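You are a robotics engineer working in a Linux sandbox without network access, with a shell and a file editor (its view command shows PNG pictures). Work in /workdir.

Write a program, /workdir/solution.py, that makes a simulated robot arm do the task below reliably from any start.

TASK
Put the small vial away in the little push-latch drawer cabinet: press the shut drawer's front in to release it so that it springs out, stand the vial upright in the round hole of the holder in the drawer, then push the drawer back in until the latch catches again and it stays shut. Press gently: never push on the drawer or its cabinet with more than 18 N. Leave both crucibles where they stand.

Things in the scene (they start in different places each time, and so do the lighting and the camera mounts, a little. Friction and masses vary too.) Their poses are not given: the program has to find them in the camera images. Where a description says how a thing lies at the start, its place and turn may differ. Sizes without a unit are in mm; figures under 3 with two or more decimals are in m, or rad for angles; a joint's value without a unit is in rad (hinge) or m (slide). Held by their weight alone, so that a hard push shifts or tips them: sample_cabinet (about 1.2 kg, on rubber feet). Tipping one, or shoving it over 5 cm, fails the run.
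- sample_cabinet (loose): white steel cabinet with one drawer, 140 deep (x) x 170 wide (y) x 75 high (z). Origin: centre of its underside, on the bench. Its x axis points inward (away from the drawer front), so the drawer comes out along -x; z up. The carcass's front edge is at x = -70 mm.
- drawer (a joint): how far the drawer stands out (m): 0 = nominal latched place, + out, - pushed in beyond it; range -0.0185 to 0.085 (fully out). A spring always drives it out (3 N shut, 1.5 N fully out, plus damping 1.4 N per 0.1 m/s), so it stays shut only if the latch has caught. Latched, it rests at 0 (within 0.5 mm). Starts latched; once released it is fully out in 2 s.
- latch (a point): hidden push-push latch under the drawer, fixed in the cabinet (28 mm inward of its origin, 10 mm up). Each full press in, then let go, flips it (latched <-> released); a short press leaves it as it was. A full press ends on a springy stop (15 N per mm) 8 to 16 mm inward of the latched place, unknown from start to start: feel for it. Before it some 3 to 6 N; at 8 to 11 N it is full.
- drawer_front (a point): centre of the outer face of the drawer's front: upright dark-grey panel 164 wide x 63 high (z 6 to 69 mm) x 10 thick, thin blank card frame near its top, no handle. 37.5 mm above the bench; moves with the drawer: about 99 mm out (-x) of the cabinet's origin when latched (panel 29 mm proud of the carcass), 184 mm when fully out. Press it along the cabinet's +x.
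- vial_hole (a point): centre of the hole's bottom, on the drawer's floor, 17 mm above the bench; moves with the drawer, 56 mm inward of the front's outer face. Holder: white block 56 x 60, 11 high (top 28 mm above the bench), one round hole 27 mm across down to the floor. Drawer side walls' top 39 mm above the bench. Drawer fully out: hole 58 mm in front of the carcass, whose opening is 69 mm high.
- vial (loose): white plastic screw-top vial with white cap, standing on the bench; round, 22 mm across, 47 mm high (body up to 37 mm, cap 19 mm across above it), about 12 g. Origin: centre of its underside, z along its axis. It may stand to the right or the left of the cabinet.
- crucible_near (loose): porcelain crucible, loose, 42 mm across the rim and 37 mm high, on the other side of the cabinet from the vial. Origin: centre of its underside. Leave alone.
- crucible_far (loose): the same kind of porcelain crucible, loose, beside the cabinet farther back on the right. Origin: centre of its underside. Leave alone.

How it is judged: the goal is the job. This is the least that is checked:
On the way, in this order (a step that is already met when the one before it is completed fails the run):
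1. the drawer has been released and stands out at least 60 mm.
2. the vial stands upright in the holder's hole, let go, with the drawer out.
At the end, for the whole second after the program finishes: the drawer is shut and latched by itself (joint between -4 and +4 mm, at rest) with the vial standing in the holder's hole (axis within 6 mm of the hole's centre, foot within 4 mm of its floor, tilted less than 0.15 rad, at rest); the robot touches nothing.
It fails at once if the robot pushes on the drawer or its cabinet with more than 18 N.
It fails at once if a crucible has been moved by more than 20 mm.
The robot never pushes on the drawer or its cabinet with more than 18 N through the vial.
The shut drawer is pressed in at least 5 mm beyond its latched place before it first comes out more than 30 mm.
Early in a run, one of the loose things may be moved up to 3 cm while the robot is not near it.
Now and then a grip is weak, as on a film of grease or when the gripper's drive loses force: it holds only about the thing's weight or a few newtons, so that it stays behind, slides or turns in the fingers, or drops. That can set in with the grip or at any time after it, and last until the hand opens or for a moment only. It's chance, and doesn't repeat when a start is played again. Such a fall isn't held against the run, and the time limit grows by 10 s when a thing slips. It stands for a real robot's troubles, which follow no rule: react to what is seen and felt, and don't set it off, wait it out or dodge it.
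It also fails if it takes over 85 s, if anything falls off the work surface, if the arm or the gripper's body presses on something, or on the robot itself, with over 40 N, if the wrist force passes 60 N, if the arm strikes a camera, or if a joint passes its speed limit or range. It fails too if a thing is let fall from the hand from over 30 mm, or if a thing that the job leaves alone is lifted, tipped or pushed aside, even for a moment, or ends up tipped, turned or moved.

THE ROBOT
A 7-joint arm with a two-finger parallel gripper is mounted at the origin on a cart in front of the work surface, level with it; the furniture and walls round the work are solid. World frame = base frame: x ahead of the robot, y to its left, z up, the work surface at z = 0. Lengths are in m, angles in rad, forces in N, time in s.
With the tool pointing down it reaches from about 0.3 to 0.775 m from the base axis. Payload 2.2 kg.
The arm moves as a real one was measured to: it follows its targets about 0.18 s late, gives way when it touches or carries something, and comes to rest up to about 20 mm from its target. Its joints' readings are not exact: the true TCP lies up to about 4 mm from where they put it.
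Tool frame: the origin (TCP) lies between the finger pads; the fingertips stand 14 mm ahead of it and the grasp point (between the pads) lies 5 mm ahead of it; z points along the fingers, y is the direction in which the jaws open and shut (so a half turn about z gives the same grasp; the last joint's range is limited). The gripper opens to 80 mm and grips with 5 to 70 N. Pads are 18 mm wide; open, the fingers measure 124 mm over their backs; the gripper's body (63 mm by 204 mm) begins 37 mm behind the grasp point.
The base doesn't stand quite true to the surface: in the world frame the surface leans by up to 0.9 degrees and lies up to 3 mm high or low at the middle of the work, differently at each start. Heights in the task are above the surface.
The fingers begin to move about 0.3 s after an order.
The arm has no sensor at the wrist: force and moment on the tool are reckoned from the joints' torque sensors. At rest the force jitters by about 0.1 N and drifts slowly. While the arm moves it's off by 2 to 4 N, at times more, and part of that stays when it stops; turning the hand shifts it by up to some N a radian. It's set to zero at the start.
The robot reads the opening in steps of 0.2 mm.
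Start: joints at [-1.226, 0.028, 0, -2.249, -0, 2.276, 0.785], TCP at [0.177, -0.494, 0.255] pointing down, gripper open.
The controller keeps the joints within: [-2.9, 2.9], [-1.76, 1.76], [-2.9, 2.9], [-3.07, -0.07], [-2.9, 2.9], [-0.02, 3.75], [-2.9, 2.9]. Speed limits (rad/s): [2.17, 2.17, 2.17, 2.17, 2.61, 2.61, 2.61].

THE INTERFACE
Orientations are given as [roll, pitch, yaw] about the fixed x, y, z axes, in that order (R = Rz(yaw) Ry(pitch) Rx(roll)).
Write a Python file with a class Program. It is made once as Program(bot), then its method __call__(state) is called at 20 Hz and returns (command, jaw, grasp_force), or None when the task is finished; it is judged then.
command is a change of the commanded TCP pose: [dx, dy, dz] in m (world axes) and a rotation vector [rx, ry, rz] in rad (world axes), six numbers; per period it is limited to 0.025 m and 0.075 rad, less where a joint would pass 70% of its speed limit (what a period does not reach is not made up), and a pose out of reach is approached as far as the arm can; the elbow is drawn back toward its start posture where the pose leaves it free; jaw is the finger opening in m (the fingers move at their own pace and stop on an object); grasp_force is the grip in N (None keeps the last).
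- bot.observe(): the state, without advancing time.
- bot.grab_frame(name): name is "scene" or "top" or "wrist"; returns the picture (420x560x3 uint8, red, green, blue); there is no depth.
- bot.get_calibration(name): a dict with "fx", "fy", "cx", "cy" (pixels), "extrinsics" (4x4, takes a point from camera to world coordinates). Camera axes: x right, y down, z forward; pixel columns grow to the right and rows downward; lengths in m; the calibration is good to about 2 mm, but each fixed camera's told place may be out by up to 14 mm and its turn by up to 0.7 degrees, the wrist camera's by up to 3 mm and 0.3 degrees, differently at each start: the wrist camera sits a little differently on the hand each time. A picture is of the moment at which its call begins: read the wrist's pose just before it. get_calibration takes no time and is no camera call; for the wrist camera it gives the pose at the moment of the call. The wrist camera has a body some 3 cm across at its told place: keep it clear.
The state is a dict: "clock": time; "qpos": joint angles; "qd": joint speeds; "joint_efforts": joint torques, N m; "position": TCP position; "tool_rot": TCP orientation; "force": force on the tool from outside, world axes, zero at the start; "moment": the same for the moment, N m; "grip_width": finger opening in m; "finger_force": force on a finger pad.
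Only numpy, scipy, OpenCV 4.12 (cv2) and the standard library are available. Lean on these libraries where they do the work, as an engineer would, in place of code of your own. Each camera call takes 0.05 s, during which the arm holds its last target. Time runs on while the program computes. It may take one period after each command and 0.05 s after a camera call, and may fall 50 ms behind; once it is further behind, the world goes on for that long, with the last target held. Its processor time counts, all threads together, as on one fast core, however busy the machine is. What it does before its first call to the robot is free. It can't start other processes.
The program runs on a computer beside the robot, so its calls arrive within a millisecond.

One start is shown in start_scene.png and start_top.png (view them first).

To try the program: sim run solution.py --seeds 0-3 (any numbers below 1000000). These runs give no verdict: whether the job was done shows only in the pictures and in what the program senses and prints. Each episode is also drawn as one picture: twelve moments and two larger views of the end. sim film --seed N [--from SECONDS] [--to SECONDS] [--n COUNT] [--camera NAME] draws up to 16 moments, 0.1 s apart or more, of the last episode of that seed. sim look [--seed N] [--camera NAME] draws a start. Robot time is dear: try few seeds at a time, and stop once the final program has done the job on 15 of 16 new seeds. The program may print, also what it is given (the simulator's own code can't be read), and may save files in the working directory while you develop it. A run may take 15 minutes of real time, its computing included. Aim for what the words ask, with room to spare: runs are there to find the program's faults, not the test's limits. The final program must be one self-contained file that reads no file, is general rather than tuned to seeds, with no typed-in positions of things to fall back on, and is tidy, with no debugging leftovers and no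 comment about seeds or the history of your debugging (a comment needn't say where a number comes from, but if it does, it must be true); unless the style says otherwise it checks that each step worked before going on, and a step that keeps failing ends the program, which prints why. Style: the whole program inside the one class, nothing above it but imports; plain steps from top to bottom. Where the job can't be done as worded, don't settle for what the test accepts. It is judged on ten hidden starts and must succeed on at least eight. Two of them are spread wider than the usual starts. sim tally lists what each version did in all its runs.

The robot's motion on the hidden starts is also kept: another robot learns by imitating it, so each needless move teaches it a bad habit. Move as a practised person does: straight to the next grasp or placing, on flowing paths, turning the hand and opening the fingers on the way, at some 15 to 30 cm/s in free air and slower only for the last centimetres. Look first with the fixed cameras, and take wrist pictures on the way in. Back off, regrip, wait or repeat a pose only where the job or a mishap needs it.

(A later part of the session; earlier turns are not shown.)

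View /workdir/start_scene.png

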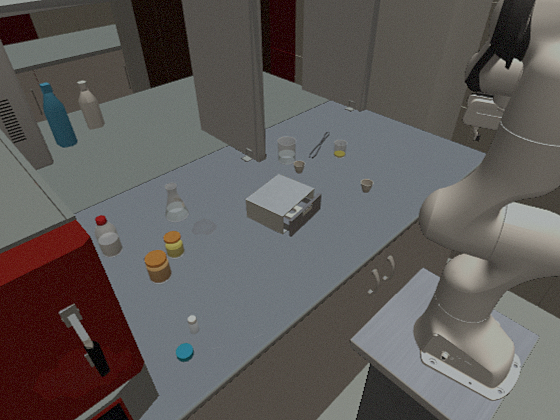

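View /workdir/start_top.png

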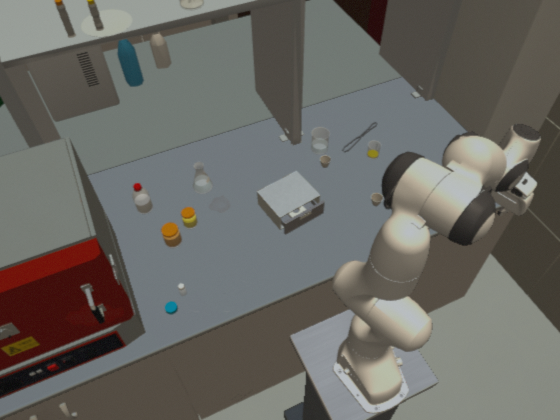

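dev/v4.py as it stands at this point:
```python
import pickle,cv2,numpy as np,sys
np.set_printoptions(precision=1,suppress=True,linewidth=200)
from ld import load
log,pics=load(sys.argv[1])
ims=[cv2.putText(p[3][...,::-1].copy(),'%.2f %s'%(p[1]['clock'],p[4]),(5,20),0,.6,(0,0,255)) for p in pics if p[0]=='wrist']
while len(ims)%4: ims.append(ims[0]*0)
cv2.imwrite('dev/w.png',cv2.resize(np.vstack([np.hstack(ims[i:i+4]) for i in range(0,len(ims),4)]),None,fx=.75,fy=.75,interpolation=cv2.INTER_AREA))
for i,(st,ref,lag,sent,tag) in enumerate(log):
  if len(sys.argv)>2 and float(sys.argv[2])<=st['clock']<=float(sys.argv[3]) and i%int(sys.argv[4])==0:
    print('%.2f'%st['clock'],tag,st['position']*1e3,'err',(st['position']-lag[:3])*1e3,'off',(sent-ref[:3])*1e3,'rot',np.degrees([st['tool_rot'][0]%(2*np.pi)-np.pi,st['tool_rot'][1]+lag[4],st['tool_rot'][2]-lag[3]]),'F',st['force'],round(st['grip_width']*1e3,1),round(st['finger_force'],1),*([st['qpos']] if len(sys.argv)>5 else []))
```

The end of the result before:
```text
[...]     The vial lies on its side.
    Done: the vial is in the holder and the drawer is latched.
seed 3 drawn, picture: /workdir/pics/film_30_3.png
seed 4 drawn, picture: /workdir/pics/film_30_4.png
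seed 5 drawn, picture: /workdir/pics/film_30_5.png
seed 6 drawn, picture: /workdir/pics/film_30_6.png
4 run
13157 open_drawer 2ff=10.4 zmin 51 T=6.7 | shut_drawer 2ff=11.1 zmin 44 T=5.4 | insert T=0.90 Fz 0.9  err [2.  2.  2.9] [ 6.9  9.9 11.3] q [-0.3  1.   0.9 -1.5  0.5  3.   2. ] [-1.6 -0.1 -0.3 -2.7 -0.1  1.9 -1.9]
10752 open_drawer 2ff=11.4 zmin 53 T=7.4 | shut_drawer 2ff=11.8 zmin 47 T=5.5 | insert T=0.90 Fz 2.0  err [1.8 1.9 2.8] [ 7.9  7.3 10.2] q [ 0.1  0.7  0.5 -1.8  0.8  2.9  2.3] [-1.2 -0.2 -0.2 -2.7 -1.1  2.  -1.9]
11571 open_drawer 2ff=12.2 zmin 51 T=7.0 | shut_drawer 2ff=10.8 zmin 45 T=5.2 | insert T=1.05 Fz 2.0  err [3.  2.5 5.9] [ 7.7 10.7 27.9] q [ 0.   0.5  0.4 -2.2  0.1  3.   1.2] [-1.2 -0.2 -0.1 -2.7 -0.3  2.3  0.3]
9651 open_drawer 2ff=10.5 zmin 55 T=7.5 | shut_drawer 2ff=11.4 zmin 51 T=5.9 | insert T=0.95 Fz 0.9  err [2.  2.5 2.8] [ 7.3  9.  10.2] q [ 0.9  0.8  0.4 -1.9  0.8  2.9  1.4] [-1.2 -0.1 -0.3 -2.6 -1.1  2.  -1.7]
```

```bash
cd /workdir/dev; python3 v4.py 9651; cp w.png r.png;  python3 v4.py 11571 7 21 3 | cut -c1-160
```

View /workdir/dev/w.png

View /workdir/dev/r.png

```text
7.00 open_drawer/let_go/move [530.6  -6.1  78.1] err [ 3.  -1.6 -0.9] off [ 2.1  0.5 15.6] rot [-0.1 -0.3 -0.5] F [-2.9 -2.6 -3.8] 0.5 0.0
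7.20 pick/move [531.7  -5.4 120.3] err [ 3.  -0.5  4.5] off [-0.2  0.8 12.4] rot [-0.4 -0.6 -0.5] F [-2.2 -4.2 -1.2] 0.5 0.0
7.35 pick/move [531.4  -5.8 142.8] err [2.4 1.8 8. ] off [-10.    0.    8.2] rot [-0.3 -0.9 -0.3] F [-1.9 -3.2 -1.4] 0.5 0.0
7.50 pick/move [525.  -17.1 152. ] err [1.  3.6 5.8] off [-10.   -1.1   4.1] rot [ 0.  -0.6  0. ] F [-0.  -0.4 -0.3] 2.7 0.0
7.65 pick/move [511.5 -46.7 151.7] err [-0.2  2.3  0.9] off [-9.  -1.4  3.2] rot [ 0.3 -0.5  0.2] F [-0.3 -1.5 -0.8] 16.1 0.0
7.80 pick/move [493.4 -87.6 147.1] err [-2.  -2.7 -2.6] off [-7.2 -0.6  3.1] rot [ 0.3 -0.3  0.1] F [-2.  -2.2 -0. ] 31.1 0.0
7.95 pick/move [ 475.9 -126.9  143.6] err [-2.7 -5.2 -4.1] off [-5.2  0.8  3.3] rot [ 0.2 -0.1  0. ] F [-1.9 -1.3 -0.2] 44.3 0.0
8.10 pick/move [ 460.1 -162.2  142. ] err [-1.8 -3.7 -3.8] off [-3.5  1.7  3.4] rot [ 0.1  0.  -0. ] F [-1.  -0.4  0.5] 45.9 0.0
8.25 pick/move [ 444.7 -196.7  141.3] err [-0.5 -1.7 -2.6] off [-2.1  2.1  3.2] rot [ 0.1  0.  -0. ] F [-0.7 -1.2  0.2] 46.1 0.0
8.45 pick/move [ 424.7 -236.9  141.5] err [-2.  -1.1 -0.2] off [ 7.4 -2.2 -1.5] rot [-0.1 -0.1 -0.2] F [-0.1 -2.6 -0.2] 46.1 0.0
8.60 pick/move [ 416.9 -251.7  140.7] err [-3.3  1.2  2.1] off [11.1 -3.7 -6.4] rot [-0.1 -0.1 -0.3] F [-0.3 -1.5  1.3] 46.1 0.0
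8.75 pick/move [ 420.4 -259.9  131.7] err [-1.3  2.   4.6] off [11.8 -4.  -7.9] rot [-0.1 -0.  -0.2] F [-1.9 -2.5  2.6] 46.1 0.0
8.90 pick/move [ 430.5 -264.7  110.1] err [0.5 1.4 3.2] off [ 8.9 -2.7 -6.8] rot [-0.2  0.1 -0.1] F [-1.5 -4.4  1.7] 46.1 0.0
9.10 pick/move [ 442.4 -266.7   77.1] err [ 1.9  2.  -4. ] off [ 7.6 -3.2 -5.4] rot [-0.2  0.5  0.1] F [-0.7 -2.3  1.4] 46.1 0.0
9.25 pick/move [ 443.8 -267.2   60.4] err [ 1.5  2.  -6.3] off [ 6.5 -3.7 -1.7] rot [-0.2  0.3  0.1] F [ 0.2 -2.2  3.3] 46.1 0.0
9.40 pick/move [ 442.8 -268.7   47.2] err [-0.2  0.8 -2.6] off [ 5.3 -3.3  2.3] rot [-0.1  0.1  0. ] F [-0.2 -3.   2.9] 46.1 0.0
9.55 pick/grip/wait [ 441.7 -269.6   38.4] err [-1.7  0.1  0.3] off [ 5.4 -2.9  3.5] rot [-0.1  0.  -0. ] F [-0.9 -3.7  2.3] 46.1 0.0
9.70 pick/grip/wait [ 442.  -269.5   36. ] err [-1.6  0.2  2.1] off [ 6.1 -3.   2.6] rot [ 0.  -0.  -0.1] F [-0.7 -3.4  2.7] 46.1 0.0
9.85 pick/grip/wait [ 443.2 -269.2   36.5] err [-0.4  0.5  3.3] off [ 6.3 -3.2  1.2] rot [ 0.1 -0.2 -0. ] F [-1.1 -3.2  2.6] 46.1 0.0
10.00 pick/grip/wait [ 443.9 -269.1   36.6] err [0.2 0.7 3.5] off [ 6.1 -3.4 -0.2] rot [ 0.1 -0.2 -0. ] F [-1.  -3.4  1.9] 35.2 0.0
10.15 pick/grip/wait [ 443.7 -269.1   35.8] err [0.1 0.6 2.7] off [ 6.1 -3.7 -1.3] rot [ 0.2 -0.2 -0. ] F [-1.3 -2.5  7.5] 20.9 20.1
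10.35 recover/search/move [ 444.1 -269.6   35.8] err [0.5 0.2 2.5] off [-0.  -0.1  6.3] rot [ 0.2 -0.2 -0.1] F [-0.7 -3.   3.2] 20.9 20.0
10.50 recover/search/move [ 444.2 -269.6   36.1] err [ 0.5  0.1 -0.4] off [-5.1  2.5 12. ] rot [ 0.2 -0.2 -0.1] F [-0.5 -2.8  0.3] 20.9 20.0
10.65 recover/search/move [ 445.4 -269.6   46.4] err [ 1.7  0.1 -6. ] off [-5.1  2.7 13. ] rot [0.4 0.  0.1] F [-0.8 -3.4 -2.1] 23.2 0.0
10.80 recover/search/move [ 448.2 -271.6   76.2] err [ 4.5 -1.9 -4.4] off [-6.   2.9 13.5] rot [0.4 0.1 0.5] F [-1.4 -3.1  0.6] 36.5 0.0
10.95 recover/search/move [ 448.9 -272.8  113.1] err [ 5.3 -3.1  2.4] off [-7.4  3.7 13.5] rot [ 0.3 -0.1  0.6] F [-0.5 -3.5 -0.4] 45.4 0.0
11.10 recover/search/move [ 447.3 -272.   146.8] err [ 3.6 -2.2  5.7] off [-6.2  2.9  7.9] rot [ 0.2 -0.1  0.5] F [ 0.  -3.3 -1.3] 46.1 0.0
11.25 recover/search/move [ 445.4 -270.5  176. ] err [ 1.7 -0.8  5. ] off [-3.9  1.3  1.9] rot [ 0.1 -0.1  0.3] F [ 0.5 -4.2 -0.2] 46.1 0.0
11.40 recover/search/move [ 443.8 -269.6  192.5] err [0.2 0.1 2.2] off [-2.6  0.3  0.1] rot [-0.  -0.2  0.2] F [-0.2 -2.6 -1.7] 46.1 0.0
11.55 recover/search/wait [ 443.1 -269.3  195.2] err [-0.6  0.4 -2.6] off [-2.3  0.1  0.7] rot [-0.1 -0.   0.1] F [ 0.2 -2.7 -2.3] 46.1 0.0
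11.70 recover/search/wait [ 442.6 -269.1  195. ] err [-1.   0.6 -4.7] off [-1.8 -0.2  2.7] rot [-0.   0.1  0. ] F [ 0.3 -2.4 -1.6] 46.1 0.0
11.85 recover/search/wait [ 442.5 -269.   195. ] err [-1.2  0.7 -4.8] off [-1.3 -0.5  4.6] rot [-0.   0.1  0. ] F [-0.  -2.7 -1.5] 46.1 0.0
12.05 pick/move [ 442.6 -269.1  195.2] err [-1.   0.6 -4.4] off [ 0.9 -1.9 -1.2] rot [-0.   0.1  0. ] F [-0.2 -2.5 -1.7] 46.1 0.0
12.20 pick/move [ 442.9 -269.3  195.1] err [-0.7  0.5 -1.4] off [ 0.4 -1.7 -5.5] rot [-0.   0.1  0. ] F [-0.3 -2.2 -0.7] 46.1 0.0
12.35 pick/move [ 443.3 -270.1  184.1] err [-0.2  0.2  3.8] off [ 0.  -1.4 -4.8] rot [-0.3 -0.2 -0. ] F [-1.9 -2.6  1.8] 46.1 0.0
12.55 pick/move [ 441.  -271.7  148.7] err [-2.1 -0.7  1.2] off [ 0.8 -1.4 -5.9] rot [-0.3  0.1 -0.3] F [-2.4 -3.3  0.8] 46.1 0.0
12.70 pick/move [ 440.9 -271.8  125.1] err [-2.1 -0.8 -3.5] off [ 1.7 -1.1 -5. ] rot [-0.3  0.2 -0.5] F [-1.6 -4.4  2.1] 46.1 0.0
12.90 pick/move [ 440.7 -269.9   94.6] err [-2.4  0.9 -3. ] off [ 3.4 -1.6 -2.1] rot [-0.2  0.2 -0.4] F [-1.  -2.9  1.3] 46.1 0.0
13.05 pick/move [ 439.4 -268.2   77.5] err [-3.7  2.3 -2.5] off [ 8.1 -4.3 -1.3] rot [-0.1  0.3 -0.3] F [-1.3 -3.   1. ] 46.1 0.0
13.20 pick/move [ 440.9 -268.1   65.1] err [-2.4  1.8  0.3] off [ 9.4 -5.2  0.4] rot [-0.1  0.1 -0.2] F [-1.2 -3.3  0.7] 46.1 0.0
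13.35 pick/move [ 444.2 -269.3   51. ] err [ 0.7 -0.1  3.3] off [ 8.  -4.5  1.1] rot [-0.1  0.  -0.1] F [-0.2 -4.7  0.6] 46.1 0.0
13.50 pick/grip/wait [ 444.8 -269.5   38.7] err [ 1.3 -0.6  1.6] off [ 6.9 -3.9  1.6] rot [-0.1  0.1 -0. ] F [-1.2 -4.2 -0.7] 46.1 0.0
13.65 pick/grip/wait [ 444.2 -269.2   33.5] err [ 0.6 -0.5 -0.1] off [ 6.7 -3.7  1.8] rot [-0.   0.1 -0. ] F [-0.9 -4.  -0.4] 46.1 0.0
13.80 pick/grip/wait [ 444.5 -269.4   33.4] err [ 1.  -0.7  0.4] off [ 6.3 -3.5  1.6] rot [ 0.   0.  -0.1] F [-0.7 -4.  -0.5] 46.1 0.0
13.95 pick/grip/wait [ 444.8 -269.4   33.5] err [ 1.2 -0.7  0.5] off [ 5.8 -3.2  1.4] rot [ 0.  -0.  -0.1] F [-0.8 -4.2 -0.4] 35.2 0.0
14.10 pick/grip/wait [ 444.8 -269.3   33.5] err [ 1.3 -0.6  0.5] off [ 5.3 -3.   1.2] rot [ 0.  -0.  -0.1] F [-0.9 -4.2 -0.4] 20.9 20.1
14.30 place/move [ 444.8 -269.3   33.5] err [ 1.3 -0.6  0.3] off [-1.3  0.9  9.7] rot [ 0.1 -0.1 -0.1] F [-0.8 -4.2 -0.3] 20.9 20.0
14.45 place/move [ 445.1 -269.4   34.5] err [ 1.5 -0.7 -1.9] off [-6.4  3.9 15.9] rot [ 0.1 -0.1 -0.1] F [-1.2 -4.1 -2.3] 20.9 20.0
14.60 place/move [ 445.6 -269.4   48.3] err [ 2.1 -0.7 -4. ] off [-6.5  4.4 15.7] rot [ 0.2  0.  -0.1] F [-1.6 -2.9 -4.5] 20.9 20.0
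14.75 place/move [ 447.2 -269.6   80. ] err [ 3.3 -1.7 -0. ] off [-7.   4.8 12.6] rot [ 0.3 -0.1 -0.1] F [-1.4 -4.5 -0.9] 20.9 20.0
14.90 place/move [ 448.5 -264.3  111.2] err [ 1.5 -5.1  7.1] off [-6.7  5.9  7.5] rot [ 0.3 -0.3  0.2] F [-2.3 -4.8  1.7] 20.9 20.0
15.05 place/move [ 455.  -240.6  125.6] err [-0.5 -5.   8.4] off [-5.   6.   3.3] rot [ 0.2 -0.5  0.2] F [-3.8 -5.8  2.8] 20.9 20.0
15.20 place/move [ 466.9 -199.8  123.9] err [-1.2  0.7  3.2] off [-3.6  5.1  1.5] rot [ 0.1 -0.1  0.2] F [-3.8 -4.2  0. ] 20.9 20.0
15.35 place/move [ 480.2 -156.4  121.5] err [-1.6  6.1 -0. ] off [-1.5  2.9  1.1] rot [ 0.  -0.   0.3] F [-0.6 -3.8 -2.1] 20.9 20.0
15.50 place/move [ 491.4 -117.6  121.8] err [-4.1  6.8 -0.7] off [ 5.1 -0.3  0.6] rot [ 0.  -0.1  0.3] F [-2.1 -4.8 -0.3] 23.2 0.0
15.65 place/move [504.4 -82.7 124. ] err [-4.8  3.6  0.8] off [ 6.8 -1.1 -0.5] rot [ 0.1 -0.3  0.3] F [-1.5 -4.7  0.2] 29.3 0.0
15.80 place/move [519.9 -49.6 125.6] err [-2.2  1.1  1.5] off [ 7.2 -1.3 -0.9] rot [0.2 0.  0.2] F [-1.1 -3.2 -0.1] 16.3 0.0
15.95 recover/search/move [531.8 -22.5 124.9] err [0.1 1.4 0.1] off [ 3.3 -1.4  6.4] rot [0.2 0.1 0.3] F [-2.9 -3.   0.1] 2.3 0.0
16.10 recover/search/move [537.9  -6.6 127.6] err [ 0.6  1.5 -2.7] off [ 0.5 -1.9 11.5] rot [0.2 0.2 0.3] F [-2.5 -3.3 -0.8] 0.5 0.0
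16.25 recover/search/move [541.4  -3.9 143.3] err [ 2.2 -1.1 -6.4] off [ 1.4 -2.2  9.9] rot [-0.   0.3  0.3] F [-0.5 -4.4 -3.9] 6.6 0.0
16.40 recover/search/move [543.4  -5.3 173.1] err [ 4.  -2.8 -3.1] off [ 0.8 -0.8  8.5] rot [-0.2  0.2 -0. ] F [-0.1 -4.3 -1.9] 21.1 0.0
16.55 recover/search/move [542.8  -5.7 196.4] err [ 3.5 -3.1  3.7] off [-0.4  0.5  5.6] rot [-0.2 -0.2 -0.4] F [ 0.8 -4.3  0. ] 36.1 0.0
16.70 recover/search/wait [542.   -5.5 203.2] err [ 2.7 -2.9  4.6] off [-1.4  1.6  3.2] rot [-0.1 -0.3 -0.5] F [ 0.3 -2.5  0.3] 45.4 0.0
16.85 recover/search/wait [541.2  -4.7 202.5] err [ 1.8 -2.1  2.5] off [-2.1  2.5  2.5] rot [-0.  -0.1 -0.4] F [-0.1 -3.4  1.3] 46.1 0.0
17.00 recover/search/wait [540.2  -3.1 201.5] err [ 0.8 -0.5  1.5] off [-2.4  2.7  1.8] rot [ 0.   0.  -0.2] F [-0.3 -3.7  1.9] 46.1 0.0
17.20 pick/move [539.3  -1.4 200.6] err [-0.   1.3  0.7] off [-8.9  1.6 -1.9] rot [ 0.   0.2 -0. ] F [-0.5 -3.9  2.1] 46.1 0.0
17.35 pick/move [537.7  -2.9 197.5] err [-0.5  2.4 -1. ] off [-13.    0.1  -2.1] rot [0.1 0.1 0.1] F [-0.1 -1.4  3. ] 46.1 0.0
17.50 pick/move [530.5 -15.5 184.8] err [-1.6  3.4 -6.4] off [-13.4  -0.6  -1.1] rot [ 0.1 -0.4  0.4] F [-0.  -0.8  0.4] 46.1 0.0
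17.65 pick/move [516.5 -44.3 167.5] err [-3.1  2.7 -8.6] off [-9.9 -0.7  0.6] rot [-0.  -0.5  0.6] F [-1.3 -1.5 -0.5] 46.1 0.0
17.80 pick/move [500.4 -79.5 152.5] err [-5.4 -1.8 -7. ] off [-3.7 -0.3 -0.8] rot [ 0.1 -0.2  0.3] F [-1.5 -3.2 -1. ] 46.1 0.0
18.00 pick/move [ 487.3 -108.5  143.6] err [-6.3 -3.5  0.2] off [ 4.   0.7 -4.8] rot [ 0.1  0.2 -0.2] F [-0.5 -2.8 -1.2] 46.1 0.0
18.15 pick/move [ 487.5 -112.1  133.5] err [-3.5 -0.7  3.8] off [ 9.1  0.9 -5.8] rot [-0.   0.  -0.3] F [-1.4 -4.1  1.2] 46.1 0.0
18.35 pick/move [ 489.1 -110.6  101.7] err [-3.4 -0.7  1.8] off [10.7  1.1 -5.2] rot [-0.1  0.1 -0.1] F [-2.2 -2.1  1.3] 46.1 0.0
18.50 pick/move [ 492.7 -109.2   80.2] err [-0.8 -0.6 -2.1] off [11.2  1.4 -4.8] rot [-0.1  0.3  0. ] F [-2.  -3.1  0.8] 46.1 0.0
18.65 pick/move [ 495.  -108.3   63.9] err [ 1.3  0.  -3.2] off [ 9.5  1.5 -1.4] rot [-0.1  0.2  0.2] F [-2.9 -3.1  1.7] 46.1 0.0
18.80 pick/move [ 496.  -107.4   49.7] err [ 2.   0.7 -0.4] off [7.5 1.3 1.4] rot [-0.2 -0.1  0.2] F [-6.9 -3.5 22.6] 46.1 12.9
18.95 pick/settle/wait [ 498.9 -107.7   50.8] err [ 4.8  0.3 11. ] off [ 4.5  1.4 -2.4] rot [-0.2 -0.8  0.2] F [-4.  -3.5  7.9] 46.1 3.8
19.10 pick/settle/wait [ 498.8 -107.7   50.5] err [ 4.6  0.3 14. ] off [ 2.8  1.2 -8.2] rot [-0.2 -0.8  0.2] F [-3.7 -3.4 10.5] 46.1 5.1
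19.25 pick/settle/wait [ 498.7 -107.7   50.2] err [ 4.5  0.2 14. ] off [  1.    1.1 -13.8] rot [-0.1 -0.8  0.1] F [-4.8 -2.8 14.6] 46.1 7.0
19.40 pick/settle/wait [ 498.9 -107.8   49.8] err [ 4.7  0.2 13.7] off [ -0.9   1.1 -19.2] rot [-0.1 -0.9  0.1] F [-4.4 -2.6 17.7] 46.1 8.5
19.55 pick/settle/wait [ 499.2 -107.8   49.5] err [ 5.   0.2 13.4] off [ -2.9   1.  -24.6] rot [-0.  -1.   0.1] F [-4.  -2.8 21.1] 46.1 10.1
19.70 pick/grip/wait [ 499.3 -107.8   49.2] err [ 5.1  0.1 13.1] off [ -5.   1. -27.] rot [ 0.  -1.1  0. ] F [-3.8 -2.5 24.3] 46.1 11.6
19.85 pick/grip/wait [ 499.3 -107.9   49.1] err [ 5.1  0.1 12.9] off [ -7.    0.9 -27. ] rot [ 0.  -1.1  0. ] F [-3.6 -2.3 25.4] 46.1 12.0
20.00 pick/grip/wait [ 499.3 -107.9   49.1] err [ 5.1  0.1 12.9] off [ -9.    0.9 -27. ] rot [ 0.  -1.1  0. ] F [-3.4 -2.2 25.6] 46.1 12.1
20.15 pick/grip/wait [ 500.2 -103.1   48.8] err [ 6.   4.8 12.7] off [-11.4  -0.9 -27. ] rot [ 0.2 -1.1  0.4] F [ 2.4 -2.8  7.7] 35.2 1.2
20.30 pick/grip/wait [ 490.  -103.2   32.1] err [-4.2  4.7 -4.1] off [ -9.4  -3.  -26.1] rot [0.4 0.9 0.1] F [-7.2  0.6 44.8] 21.1 20.1
20.50 place/move [ 492.1 -104.1   35.3] err [-2.1  3.8 -1. ] off [-15.9  -3.  -16.8] rot [0.3 0.5 0.1] F [-3.2  0.  17.5] 21.1 20.0
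20.65 place/move [ 491.5 -104.2   35.7] err [-2.7  3.8 -3.8] off [-20.5  -2.8  -9.7] rot [0.4 0.7 0. ] F [-0.2 -2.8  8.1] 21.1 20.0
20.80 place/move [ 489.8 -105.6   38.2] err [ -4.4   2.3 -17.3] off [-18.4  -3.   -7.6] rot [ 0.3  1.4 -0.1] F [ 5.6 -2.8 -6.6] 21.1 22.5
20.95 place/move [ 488.1 -110.1   55.3] err [ -6.4  -2.9 -27.9] off [-13.7  -3.8  -5.1] rot [ 0.3  2.3 -0.5] F [-2.  -4.7 -2.2] 21.1 20.0
```

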